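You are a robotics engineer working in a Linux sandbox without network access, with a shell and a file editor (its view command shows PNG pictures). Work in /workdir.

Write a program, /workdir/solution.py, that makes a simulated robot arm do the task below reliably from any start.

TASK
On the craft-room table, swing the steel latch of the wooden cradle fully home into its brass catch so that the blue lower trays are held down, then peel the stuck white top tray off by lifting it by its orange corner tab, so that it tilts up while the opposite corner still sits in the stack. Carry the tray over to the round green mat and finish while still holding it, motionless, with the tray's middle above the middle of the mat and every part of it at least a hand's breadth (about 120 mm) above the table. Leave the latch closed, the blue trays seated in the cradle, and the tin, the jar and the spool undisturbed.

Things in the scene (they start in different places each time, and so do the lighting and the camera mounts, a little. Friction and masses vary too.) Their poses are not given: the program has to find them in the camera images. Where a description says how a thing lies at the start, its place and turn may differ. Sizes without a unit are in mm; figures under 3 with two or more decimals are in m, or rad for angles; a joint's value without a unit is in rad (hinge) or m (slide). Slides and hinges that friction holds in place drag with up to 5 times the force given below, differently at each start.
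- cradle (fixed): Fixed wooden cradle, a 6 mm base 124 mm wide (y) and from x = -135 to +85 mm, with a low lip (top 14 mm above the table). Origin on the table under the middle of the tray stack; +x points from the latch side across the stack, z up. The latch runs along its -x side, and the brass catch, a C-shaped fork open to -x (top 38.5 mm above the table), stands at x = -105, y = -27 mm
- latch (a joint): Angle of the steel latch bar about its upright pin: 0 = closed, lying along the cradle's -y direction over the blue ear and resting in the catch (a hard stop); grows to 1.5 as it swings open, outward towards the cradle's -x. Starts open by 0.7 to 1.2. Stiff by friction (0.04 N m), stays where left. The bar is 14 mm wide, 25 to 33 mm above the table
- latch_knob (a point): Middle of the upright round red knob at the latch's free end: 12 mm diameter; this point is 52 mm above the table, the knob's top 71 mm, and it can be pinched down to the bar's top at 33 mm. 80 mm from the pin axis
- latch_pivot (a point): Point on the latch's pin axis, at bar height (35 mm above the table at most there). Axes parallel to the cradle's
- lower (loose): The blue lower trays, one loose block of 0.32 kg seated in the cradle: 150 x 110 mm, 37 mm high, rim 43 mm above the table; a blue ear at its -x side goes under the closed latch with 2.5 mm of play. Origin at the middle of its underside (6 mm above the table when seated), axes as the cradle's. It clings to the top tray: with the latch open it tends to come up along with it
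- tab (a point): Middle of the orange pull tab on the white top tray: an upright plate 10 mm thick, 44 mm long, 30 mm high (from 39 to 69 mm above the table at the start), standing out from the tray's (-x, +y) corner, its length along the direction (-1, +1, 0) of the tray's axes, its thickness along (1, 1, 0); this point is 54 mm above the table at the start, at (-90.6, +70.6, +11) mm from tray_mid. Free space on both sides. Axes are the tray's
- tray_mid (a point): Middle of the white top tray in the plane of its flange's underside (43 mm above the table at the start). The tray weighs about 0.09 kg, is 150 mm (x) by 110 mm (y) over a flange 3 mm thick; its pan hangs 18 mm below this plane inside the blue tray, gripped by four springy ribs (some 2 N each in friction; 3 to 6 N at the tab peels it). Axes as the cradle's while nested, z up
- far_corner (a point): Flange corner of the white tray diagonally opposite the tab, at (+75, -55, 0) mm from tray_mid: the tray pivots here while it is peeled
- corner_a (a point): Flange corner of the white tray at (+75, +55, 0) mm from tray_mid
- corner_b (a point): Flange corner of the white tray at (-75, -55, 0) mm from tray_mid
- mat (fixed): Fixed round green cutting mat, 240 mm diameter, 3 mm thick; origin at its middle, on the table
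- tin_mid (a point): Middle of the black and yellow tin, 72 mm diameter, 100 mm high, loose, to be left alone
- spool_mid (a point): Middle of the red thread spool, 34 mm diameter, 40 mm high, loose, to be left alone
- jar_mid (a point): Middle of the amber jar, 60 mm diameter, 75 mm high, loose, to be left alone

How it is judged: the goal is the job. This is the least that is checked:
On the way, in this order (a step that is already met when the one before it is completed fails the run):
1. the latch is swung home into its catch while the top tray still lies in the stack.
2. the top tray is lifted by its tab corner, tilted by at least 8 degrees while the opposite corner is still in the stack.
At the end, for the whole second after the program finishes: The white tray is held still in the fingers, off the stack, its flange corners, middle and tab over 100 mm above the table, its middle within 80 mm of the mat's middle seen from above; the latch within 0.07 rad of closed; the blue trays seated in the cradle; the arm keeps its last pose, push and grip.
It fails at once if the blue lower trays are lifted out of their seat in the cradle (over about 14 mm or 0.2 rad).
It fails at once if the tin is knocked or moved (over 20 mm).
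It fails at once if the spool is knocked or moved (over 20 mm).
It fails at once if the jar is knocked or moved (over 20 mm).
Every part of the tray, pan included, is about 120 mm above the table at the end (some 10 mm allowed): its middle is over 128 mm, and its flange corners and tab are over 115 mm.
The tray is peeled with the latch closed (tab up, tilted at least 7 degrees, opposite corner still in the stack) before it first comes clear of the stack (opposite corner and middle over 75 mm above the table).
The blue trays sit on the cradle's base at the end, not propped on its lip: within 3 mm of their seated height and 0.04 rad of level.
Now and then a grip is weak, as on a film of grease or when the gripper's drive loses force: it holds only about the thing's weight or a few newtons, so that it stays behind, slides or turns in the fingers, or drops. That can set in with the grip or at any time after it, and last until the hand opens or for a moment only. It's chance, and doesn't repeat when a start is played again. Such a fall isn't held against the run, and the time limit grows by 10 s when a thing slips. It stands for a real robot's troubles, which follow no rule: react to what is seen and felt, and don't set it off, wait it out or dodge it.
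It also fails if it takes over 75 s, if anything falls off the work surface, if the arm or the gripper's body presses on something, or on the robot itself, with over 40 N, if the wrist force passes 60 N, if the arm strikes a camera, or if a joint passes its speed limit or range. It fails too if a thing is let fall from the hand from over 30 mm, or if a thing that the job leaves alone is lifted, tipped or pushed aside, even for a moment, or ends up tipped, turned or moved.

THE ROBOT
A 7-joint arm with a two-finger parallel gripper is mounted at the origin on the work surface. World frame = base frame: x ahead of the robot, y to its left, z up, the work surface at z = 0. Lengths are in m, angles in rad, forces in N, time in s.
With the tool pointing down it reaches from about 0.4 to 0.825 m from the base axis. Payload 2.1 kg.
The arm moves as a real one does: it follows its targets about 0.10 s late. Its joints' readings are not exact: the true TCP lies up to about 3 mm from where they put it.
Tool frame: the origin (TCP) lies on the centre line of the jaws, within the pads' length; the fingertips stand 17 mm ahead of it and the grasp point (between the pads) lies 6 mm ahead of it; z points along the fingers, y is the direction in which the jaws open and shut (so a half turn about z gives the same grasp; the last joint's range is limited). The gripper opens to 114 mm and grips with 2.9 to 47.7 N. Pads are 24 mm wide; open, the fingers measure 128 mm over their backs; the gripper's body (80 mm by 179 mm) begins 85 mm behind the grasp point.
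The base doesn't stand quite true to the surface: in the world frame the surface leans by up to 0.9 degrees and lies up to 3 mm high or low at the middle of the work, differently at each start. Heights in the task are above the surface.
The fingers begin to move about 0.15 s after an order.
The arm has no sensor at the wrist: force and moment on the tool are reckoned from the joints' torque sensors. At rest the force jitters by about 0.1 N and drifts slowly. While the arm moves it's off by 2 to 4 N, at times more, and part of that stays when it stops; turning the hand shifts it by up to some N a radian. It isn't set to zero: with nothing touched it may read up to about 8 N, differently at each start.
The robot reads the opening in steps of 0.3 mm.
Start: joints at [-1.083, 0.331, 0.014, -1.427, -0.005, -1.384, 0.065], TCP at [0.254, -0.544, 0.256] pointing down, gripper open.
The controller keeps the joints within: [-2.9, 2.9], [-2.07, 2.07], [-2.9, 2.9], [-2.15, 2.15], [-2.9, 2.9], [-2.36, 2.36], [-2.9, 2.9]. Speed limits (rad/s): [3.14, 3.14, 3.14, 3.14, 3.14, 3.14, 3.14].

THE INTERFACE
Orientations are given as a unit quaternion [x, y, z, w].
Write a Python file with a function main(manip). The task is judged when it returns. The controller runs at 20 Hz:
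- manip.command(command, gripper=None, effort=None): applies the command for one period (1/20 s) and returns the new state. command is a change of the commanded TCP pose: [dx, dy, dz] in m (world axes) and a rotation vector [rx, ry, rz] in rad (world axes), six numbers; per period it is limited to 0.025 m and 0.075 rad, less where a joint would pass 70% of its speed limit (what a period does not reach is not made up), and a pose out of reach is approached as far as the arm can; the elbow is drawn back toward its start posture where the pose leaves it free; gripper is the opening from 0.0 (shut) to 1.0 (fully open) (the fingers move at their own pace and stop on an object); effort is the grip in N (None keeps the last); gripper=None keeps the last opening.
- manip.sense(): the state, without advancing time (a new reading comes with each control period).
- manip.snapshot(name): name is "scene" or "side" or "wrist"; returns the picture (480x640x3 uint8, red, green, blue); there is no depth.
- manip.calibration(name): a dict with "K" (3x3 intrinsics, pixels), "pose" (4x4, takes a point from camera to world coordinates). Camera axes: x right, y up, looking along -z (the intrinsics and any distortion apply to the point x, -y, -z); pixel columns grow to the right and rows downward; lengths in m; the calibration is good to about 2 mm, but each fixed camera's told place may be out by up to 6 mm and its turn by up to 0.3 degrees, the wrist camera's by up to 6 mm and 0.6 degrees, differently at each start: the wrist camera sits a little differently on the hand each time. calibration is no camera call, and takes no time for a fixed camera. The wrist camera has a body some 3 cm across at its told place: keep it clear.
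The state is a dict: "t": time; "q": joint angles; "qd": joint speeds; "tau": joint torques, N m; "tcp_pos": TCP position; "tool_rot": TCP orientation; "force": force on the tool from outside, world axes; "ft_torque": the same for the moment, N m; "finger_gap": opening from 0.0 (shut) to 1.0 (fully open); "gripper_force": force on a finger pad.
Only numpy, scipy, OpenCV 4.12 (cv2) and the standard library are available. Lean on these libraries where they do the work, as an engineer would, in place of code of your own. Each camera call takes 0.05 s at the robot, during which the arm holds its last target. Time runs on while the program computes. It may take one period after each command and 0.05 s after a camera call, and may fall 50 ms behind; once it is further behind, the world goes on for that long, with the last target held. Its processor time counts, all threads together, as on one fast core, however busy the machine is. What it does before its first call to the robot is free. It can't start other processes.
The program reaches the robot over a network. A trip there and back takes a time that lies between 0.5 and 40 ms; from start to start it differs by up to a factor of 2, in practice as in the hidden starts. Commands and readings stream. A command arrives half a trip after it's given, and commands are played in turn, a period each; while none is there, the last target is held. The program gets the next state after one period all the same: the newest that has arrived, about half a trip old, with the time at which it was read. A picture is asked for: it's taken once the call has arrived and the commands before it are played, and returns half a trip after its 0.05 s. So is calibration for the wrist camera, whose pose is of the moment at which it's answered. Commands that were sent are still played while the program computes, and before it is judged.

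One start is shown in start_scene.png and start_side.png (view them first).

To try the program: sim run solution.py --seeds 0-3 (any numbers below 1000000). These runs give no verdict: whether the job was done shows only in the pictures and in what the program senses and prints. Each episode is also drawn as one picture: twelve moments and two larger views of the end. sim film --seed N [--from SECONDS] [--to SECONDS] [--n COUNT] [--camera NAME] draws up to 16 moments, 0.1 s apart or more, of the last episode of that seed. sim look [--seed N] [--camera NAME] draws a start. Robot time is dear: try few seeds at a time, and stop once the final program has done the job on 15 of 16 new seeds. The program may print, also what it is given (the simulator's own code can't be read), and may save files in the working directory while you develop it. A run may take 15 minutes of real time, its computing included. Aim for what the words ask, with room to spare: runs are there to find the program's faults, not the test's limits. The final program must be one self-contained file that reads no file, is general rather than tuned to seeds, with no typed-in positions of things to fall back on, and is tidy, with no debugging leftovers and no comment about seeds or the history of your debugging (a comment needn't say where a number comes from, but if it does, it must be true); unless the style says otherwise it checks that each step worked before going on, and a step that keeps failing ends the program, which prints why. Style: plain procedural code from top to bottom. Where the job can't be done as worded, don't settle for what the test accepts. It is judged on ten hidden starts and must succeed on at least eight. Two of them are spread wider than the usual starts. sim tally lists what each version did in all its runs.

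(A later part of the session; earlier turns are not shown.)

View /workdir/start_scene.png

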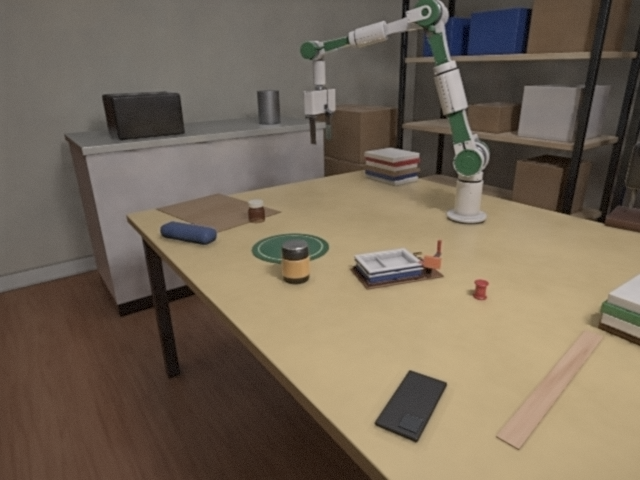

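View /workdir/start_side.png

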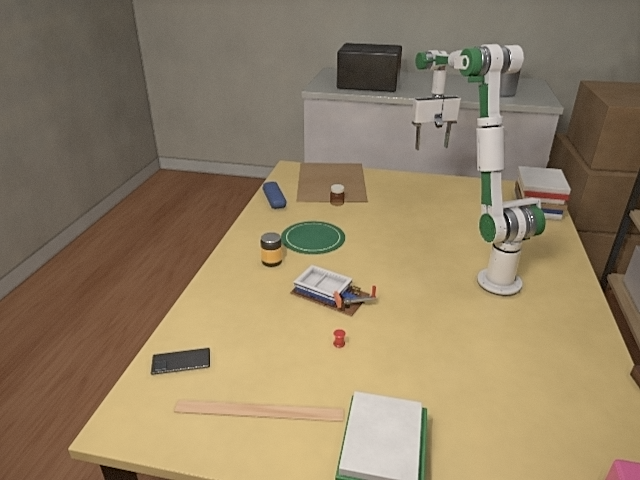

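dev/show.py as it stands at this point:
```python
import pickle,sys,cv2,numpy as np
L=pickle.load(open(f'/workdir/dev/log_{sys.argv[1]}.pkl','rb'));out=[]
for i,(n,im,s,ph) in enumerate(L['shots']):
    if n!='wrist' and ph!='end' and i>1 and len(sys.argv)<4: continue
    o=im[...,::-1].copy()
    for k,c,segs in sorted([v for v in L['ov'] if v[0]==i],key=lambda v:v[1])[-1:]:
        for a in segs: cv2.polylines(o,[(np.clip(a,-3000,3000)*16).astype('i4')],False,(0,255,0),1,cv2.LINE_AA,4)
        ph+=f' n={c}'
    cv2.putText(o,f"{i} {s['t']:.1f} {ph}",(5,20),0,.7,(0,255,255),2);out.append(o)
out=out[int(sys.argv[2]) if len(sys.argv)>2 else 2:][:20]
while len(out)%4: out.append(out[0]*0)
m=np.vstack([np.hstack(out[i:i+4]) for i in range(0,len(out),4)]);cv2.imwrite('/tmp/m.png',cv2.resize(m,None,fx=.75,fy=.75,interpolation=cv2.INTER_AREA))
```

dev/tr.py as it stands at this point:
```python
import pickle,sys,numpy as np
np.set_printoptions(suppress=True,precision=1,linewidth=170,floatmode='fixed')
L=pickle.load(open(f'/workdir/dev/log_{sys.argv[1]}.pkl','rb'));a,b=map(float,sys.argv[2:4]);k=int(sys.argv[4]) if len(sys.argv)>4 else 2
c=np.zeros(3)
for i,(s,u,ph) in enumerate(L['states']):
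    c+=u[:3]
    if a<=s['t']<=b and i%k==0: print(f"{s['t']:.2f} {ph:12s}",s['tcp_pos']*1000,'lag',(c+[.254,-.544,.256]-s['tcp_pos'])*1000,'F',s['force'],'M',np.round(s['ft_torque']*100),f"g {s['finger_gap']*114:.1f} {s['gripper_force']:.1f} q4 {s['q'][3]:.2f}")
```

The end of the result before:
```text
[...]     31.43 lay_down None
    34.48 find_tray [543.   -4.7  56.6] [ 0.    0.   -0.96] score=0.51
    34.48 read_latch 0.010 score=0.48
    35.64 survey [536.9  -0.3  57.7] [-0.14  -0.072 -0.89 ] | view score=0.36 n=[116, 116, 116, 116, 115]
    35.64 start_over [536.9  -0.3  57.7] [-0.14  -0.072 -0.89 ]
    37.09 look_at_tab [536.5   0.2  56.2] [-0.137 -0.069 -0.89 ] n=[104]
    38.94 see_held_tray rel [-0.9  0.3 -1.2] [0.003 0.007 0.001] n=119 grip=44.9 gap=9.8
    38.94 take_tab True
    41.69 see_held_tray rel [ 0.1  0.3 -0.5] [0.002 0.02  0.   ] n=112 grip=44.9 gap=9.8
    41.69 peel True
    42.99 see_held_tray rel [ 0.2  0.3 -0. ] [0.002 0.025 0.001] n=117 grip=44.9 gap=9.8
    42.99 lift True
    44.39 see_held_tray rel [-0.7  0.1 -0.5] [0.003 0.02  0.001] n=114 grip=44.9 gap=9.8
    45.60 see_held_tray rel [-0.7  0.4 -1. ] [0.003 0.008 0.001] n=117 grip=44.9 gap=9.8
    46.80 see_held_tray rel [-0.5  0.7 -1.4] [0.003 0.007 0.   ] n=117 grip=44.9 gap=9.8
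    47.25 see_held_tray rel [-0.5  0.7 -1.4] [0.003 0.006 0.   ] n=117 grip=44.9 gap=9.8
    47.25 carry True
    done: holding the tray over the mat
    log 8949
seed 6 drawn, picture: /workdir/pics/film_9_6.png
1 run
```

```bash
cd /workdir; python3 dev/show.py 7927 2; python3 dev/tr.py 7927 42.3 45 2;  python3 dev/tr.py 7927 9.8 11.2 2; python3 dev/tr.py 7927 17 18.4 2
```

View /tmp/m.png

```text
42.33 look_at_tab  [562.2 128.9 250.1] lag [ 0.0 -0.8  0.7] F [-1.2 -3.2 -0.2] M [-102.0   34.0   12.0] g 33.9 0.0 q4 -1.49
42.42 look_at_tab  [562.1 128.7 248.9] lag [-2.1  0.8 -3.1] F [-0.5 -3.5 -0.7] M [-119.0   22.0    2.0] g 33.9 0.0 q4 -1.49
42.52 look_at_tab  [559.6 129.2 241.8] lag [ -6.3   4.5 -10.6] F [-0.8 -5.0  1.2] M [-141.0   22.0   -1.0] g 33.9 0.0 q4 -1.51
42.62 look_at_tab  [553.1 130.8 226.3] lag [-11.0   9.8 -19.4] F [-0.6 -4.1  1.6] M [-101.0   22.0    5.0] g 33.9 0.0 q4 -1.55
42.73 look_at_tab  [541.7 138.4 201.3] lag [-13.9  11.1 -25.6] F [ 1.2 -2.9 -0.3] M [-103.0  -28.0  -28.0] g 33.9 0.0 q4 -1.61
42.83 look_at_tab  [527.1 147.6 170.6] lag [-14.4  11.2 -27.4] F [-0.1 -4.0 -0.3] M [-117.0   -4.0  -14.0] g 33.9 0.0 q4 -1.69
42.92 look_at_tab  [512.0 157.9 140.5] lag [-12.3   9.0 -25.7] F [ 0.5 -2.5 -0.0] M [-68.0 -11.0 -13.0] g 33.9 0.0 q4 -1.76
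43.02 look_at_tab  [498.7 166.4 113.6] lag [ -8.0   6.1 -18.5] F [-0.5 -3.6  1.0] M [-78.0  19.0   6.0] g 33.9 0.0 q4 -1.81
43.12 look_at_tab  [488.2 170.9  95.1] lag [-1.9  4.3 -9.4] F [-1.5 -2.3 -0.5] M [-66.0  29.0  14.0] g 33.9 0.0 q4 -1.85
43.23 look_at_tab  [484.8 173.6  86.5] lag [ 0.7  2.1 -2.4] F [-0.8 -3.9  1.0] M [-90.0  18.0   6.0] g 33.9 0.0 q4 -1.86
43.33 look_at_tab  [484.9 175.2  84.6] lag [ 0.6  0.4 -0.5] F [-0.3 -4.7  0.1] M [-135.0    6.0   -5.0] g 33.9 0.0 q4 -1.87
43.42 look_at_tab  [486.0 176.7  84.2] lag [-0.5 -1.0 -0.2] F [-1.5 -3.3 -0.4] M [-110.0   40.0   20.0] g 33.9 0.0 q4 -1.87
43.52 look_at_tab  [486.6 177.0  84.0] lag [-1.1 -1.3  0.1] F [-1.7 -3.0 -0.0] M [-84.0  50.0  27.0] g 33.9 0.0 q4 -1.87
43.62 look_at_tab  [486.2 176.6  83.8] lag [-0.7 -0.9  0.3] F [-1.3 -2.9 -0.2] M [-87.0  42.0  21.0] g 33.9 0.0 q4 -1.87
43.77 take_tab     [485.8 176.3  83.6] lag [-0.3 -0.6 -0.2] F [-1.3 -3.4 -0.6] M [-116.0   40.0   19.0] g 33.9 0.0 q4 -1.87
43.88 take_tab     [485.7 176.2  82.6] lag [-0.2 -0.4 -3.0] F [-2.0 -3.8  0.5] M [-114.0   58.0   31.0] g 33.9 0.0 q4 -1.87
43.98 take_tab     [485.6 176.4  78.2] lag [-0.4 -0.3 -6.3] F [ 0.4 -3.3  0.1] M [-106.0   -6.0  -11.0] g 33.9 0.0 q4 -1.87
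44.08 take_tab     [485.3 176.7  70.1] lag [-0.3 -0.1 -8.6] F [-0.7 -4.4  0.5] M [-126.0   26.0    9.0] g 33.9 0.0 q4 -1.88
44.17 take_tab     [485.0 176.8  62.0] lag [ -0.4   0.4 -11.5] F [-3.2 -4.6 23.6] M [-65.0  67.0  25.0] g 33.9 11.3 q4 -1.88
44.27 start_over   [486.6 177.0  61.8] lag [-2.3 -1.2 -1.3] F [-2.6 -4.9 25.2] M [-66.0  41.0   2.0] g 33.9 12.1 q4 -1.88
44.38 start_over   [486.5 177.0  62.1] lag [-2.2 -1.2 -1.6] F [-1.1 -4.8 14.6] M [-94.0  12.0  -2.0] g 33.9 6.8 q4 -1.88
44.48 start_over   [486.5 177.0  62.1] lag [-2.2 -1.2 -1.6] F [-1.0 -5.1 14.2] M [-100.0   12.0   -2.0] g 33.9 6.6 q4 -1.88
44.58 start_over   [486.5 177.0  62.1] lag [-2.2 -1.2 -1.6] F [-1.0 -5.0 14.1] M [-99.0  14.0  -1.0] g 33.9 6.4 q4 -1.88
44.67 start_over   [486.5 177.0  62.1] lag [-2.2 -1.2 -1.6] F [-1.1 -5.0 13.6] M [-101.0   14.0   -2.0] g 33.9 6.3 q4 -1.88
44.77 start_over   [486.5 177.0  62.1] lag [-2.2 -1.2 -0.5] F [-0.9 -5.1 13.2] M [-110.0    9.0   -4.0] g 33.9 6.2 q4 -1.88
44.88 start_over   [486.4 177.0  62.4] lag [-2.1 -1.3  5.5] F [ 1.3 -4.0  4.9] M [-112.0  -24.0   -2.0] g 33.9 2.3 q4 -1.88
44.98 start_over   [479.0 174.2  65.2] lag [ 5.4  1.4 14.3] F [-2.9 -3.1 -2.2] M [-113.0   47.0   17.0] g 33.9 0.0 q4 -1.88
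9.88 push_latch   [398.6 226.1  69.6] lag [1.2 0.9 0.7] F [-4.8 -5.1 -0.9] M [-150.0  123.0   80.0] g 0.6 0.9 q4 -2.03
9.98 push_latch   [399.5 226.0  69.7] lag [1.1 0.8 0.6] F [-4.1 -6.0 -1.4] M [-185.0   95.0   69.0] g 0.6 1.0 q4 -2.02
10.08 push_latch   [400.3 226.1  69.8] lag [1.0 0.6 0.5] F [-4.0 -6.5 -1.6] M [-201.0   89.0   68.0] g 0.6 1.0 q4 -2.02
10.18 push_latch   [401.3 226.4  69.9] lag [0.8 0.1 0.4] F [-3.7 -6.2 -1.7] M [-205.0   85.0   67.0] g 0.6 1.0 q4 -2.02
10.28 push_latch   [402.1 226.4  69.9] lag [ 0.8 -0.1  0.4] F [-3.7 -6.7 -1.8] M [-216.0   78.0   63.0] g 0.6 1.0 q4 -2.02
10.38 push_latch   [403.1 226.2  69.9] lag [0.6 0.0 0.4] F [-3.5 -6.5 -1.2] M [-204.0   76.0   60.0] g 0.6 1.0 q4 -2.01
10.48 push_latch   [404.1 226.1  69.9] lag [ 0.4 -0.1  0.4] F [-4.2 -4.7 -1.9] M [-156.0   96.0   61.0] g 0.6 1.0 q4 -2.01
10.58 push_latch   [404.1 226.1  69.8] lag [ 1.1 -0.2  0.5] F [-5.2 -5.1 -0.9] M [-168.0  114.0   60.0] g 0.6 1.5 q4 -2.01
10.68 push_latch   [404.2 226.1  69.7] lag [ 1.8 -0.4  0.5] F [-6.5 -5.3  0.4] M [-169.0  140.0   62.0] g 0.6 2.0 q4 -2.01
10.78 push_latch   [404.3 226.1  69.7] lag [ 2.5 -0.5  0.6] F [-7.8 -5.7  2.5] M [-165.0  177.0   65.0] g 0.6 2.8 q4 -2.01
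10.88 push_latch   [404.3 226.0  69.6] lag [ 3.2 -0.6  0.7] F [-9.1 -5.7  3.9] M [-155.0  201.0   66.0] g 0.6 3.3 q4 -2.01
10.98 push_latch   [404.4 226.0  69.6] lag [ 2.9 -0.5  0.7] F [-9.6 -5.5  4.5] M [-156.0  214.0   65.0] g 0.6 3.6 q4 -2.00
11.08 push_latch   [404.3 226.1  69.6] lag [ 1.2 -0.2  0.6] F [-8.4 -6.0  3.7] M [-169.0  186.0   60.0] g 0.6 3.2 q4 -2.00
11.18 push_latch   [404.3 226.2  69.7] lag [-1.6  0.2  0.6] F [-6.9 -7.2  1.4] M [-207.0  151.0   59.0] g 0.6 2.5 q4 -2.00
17.03 push_latch   [398.7 226.4  70.1] lag [ 0.7 -0.2  0.5] F [-3.0 -4.8 -0.0] M [-145.0   91.0   91.0] g 0.6 0.0 q4 -2.01
17.13 push_latch   [399.5 226.3  70.1] lag [ 0.7 -0.3  0.5] F [-3.6 -4.8  0.8] M [-133.0  113.0  102.0] g 0.6 0.0 q4 -2.01
17.23 push_latch   [400.2 226.2  70.1] lag [ 0.8 -0.3  0.5] F [-2.8 -3.8 -0.3] M [-117.0   83.0   80.0] g 0.6 0.0 q4 -2.01
17.33 push_latch   [400.9 226.1  70.1] lag [ 0.8 -0.4  0.5] F [-3.1 -3.1 -0.5] M [-101.0   92.0   83.0] g 0.6 0.0 q4 -2.01
17.43 push_latch   [401.6 226.1  70.1] lag [ 0.9 -0.6  0.5] F [-3.4 -3.8 -0.5] M [-121.0  103.0   93.0] g 0.6 0.0 q4 -2.01
17.53 push_latch   [402.3 226.1  70.1] lag [ 1.0 -0.7  0.5] F [-3.1 -3.9 -1.6] M [-146.0   83.0   86.0] g 0.6 0.0 q4 -2.00
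17.63 push_latch   [403.0 226.2  70.1] lag [ 1.1 -0.9  0.5] F [-3.5 -4.0 -1.7] M [-151.0   92.0   94.0] g 0.6 0.0 q4 -2.00
17.73 push_latch   [403.7 226.3  70.1] lag [ 1.3 -1.2  0.5] F [-3.2 -4.2 -1.3] M [-152.0   88.0   91.0] g 0.6 0.0 q4 -2.00
17.83 push_latch   [403.9 226.1  70.1] lag [ 1.8 -1.1  0.5] F [-3.9 -3.8 -2.8] M [-172.0   97.0   99.0] g 0.6 0.2 q4 -2.00
17.93 push_latch   [403.9 225.2  70.1] lag [ 2.6 -0.5  0.5] F [-2.6 -3.4 -2.0] M [-137.0   58.0   67.0] g 0.6 0.2 q4 -2.00
18.03 push_latch   [404.0 224.7  70.0] lag [ 3.3 -0.1  0.5] F [-3.2 -3.4 -0.8] M [-146.0   60.0   54.0] g 0.6 0.9 q4 -2.00
18.13 push_latch   [404.1 224.7  70.0] lag [ 4.0 -0.3  0.6] F [-6.3 -4.6  1.8] M [-172.0  133.0   75.0] g 0.6 2.1 q4 -2.00
18.23 push_latch   [404.2 224.7  69.9] lag [ 4.7 -0.4  0.7] F [-9.5 -5.0  4.7] M [-173.0  203.0   85.0] g 0.6 3.3 q4 -1.99
18.33 push_latch   [404.2 224.7  69.9] lag [ 4.3 -0.3  0.7] F [-10.4  -4.8   6.1] M [-166.0  221.0   80.0] g 0.6 3.8 q4 -1.99
```

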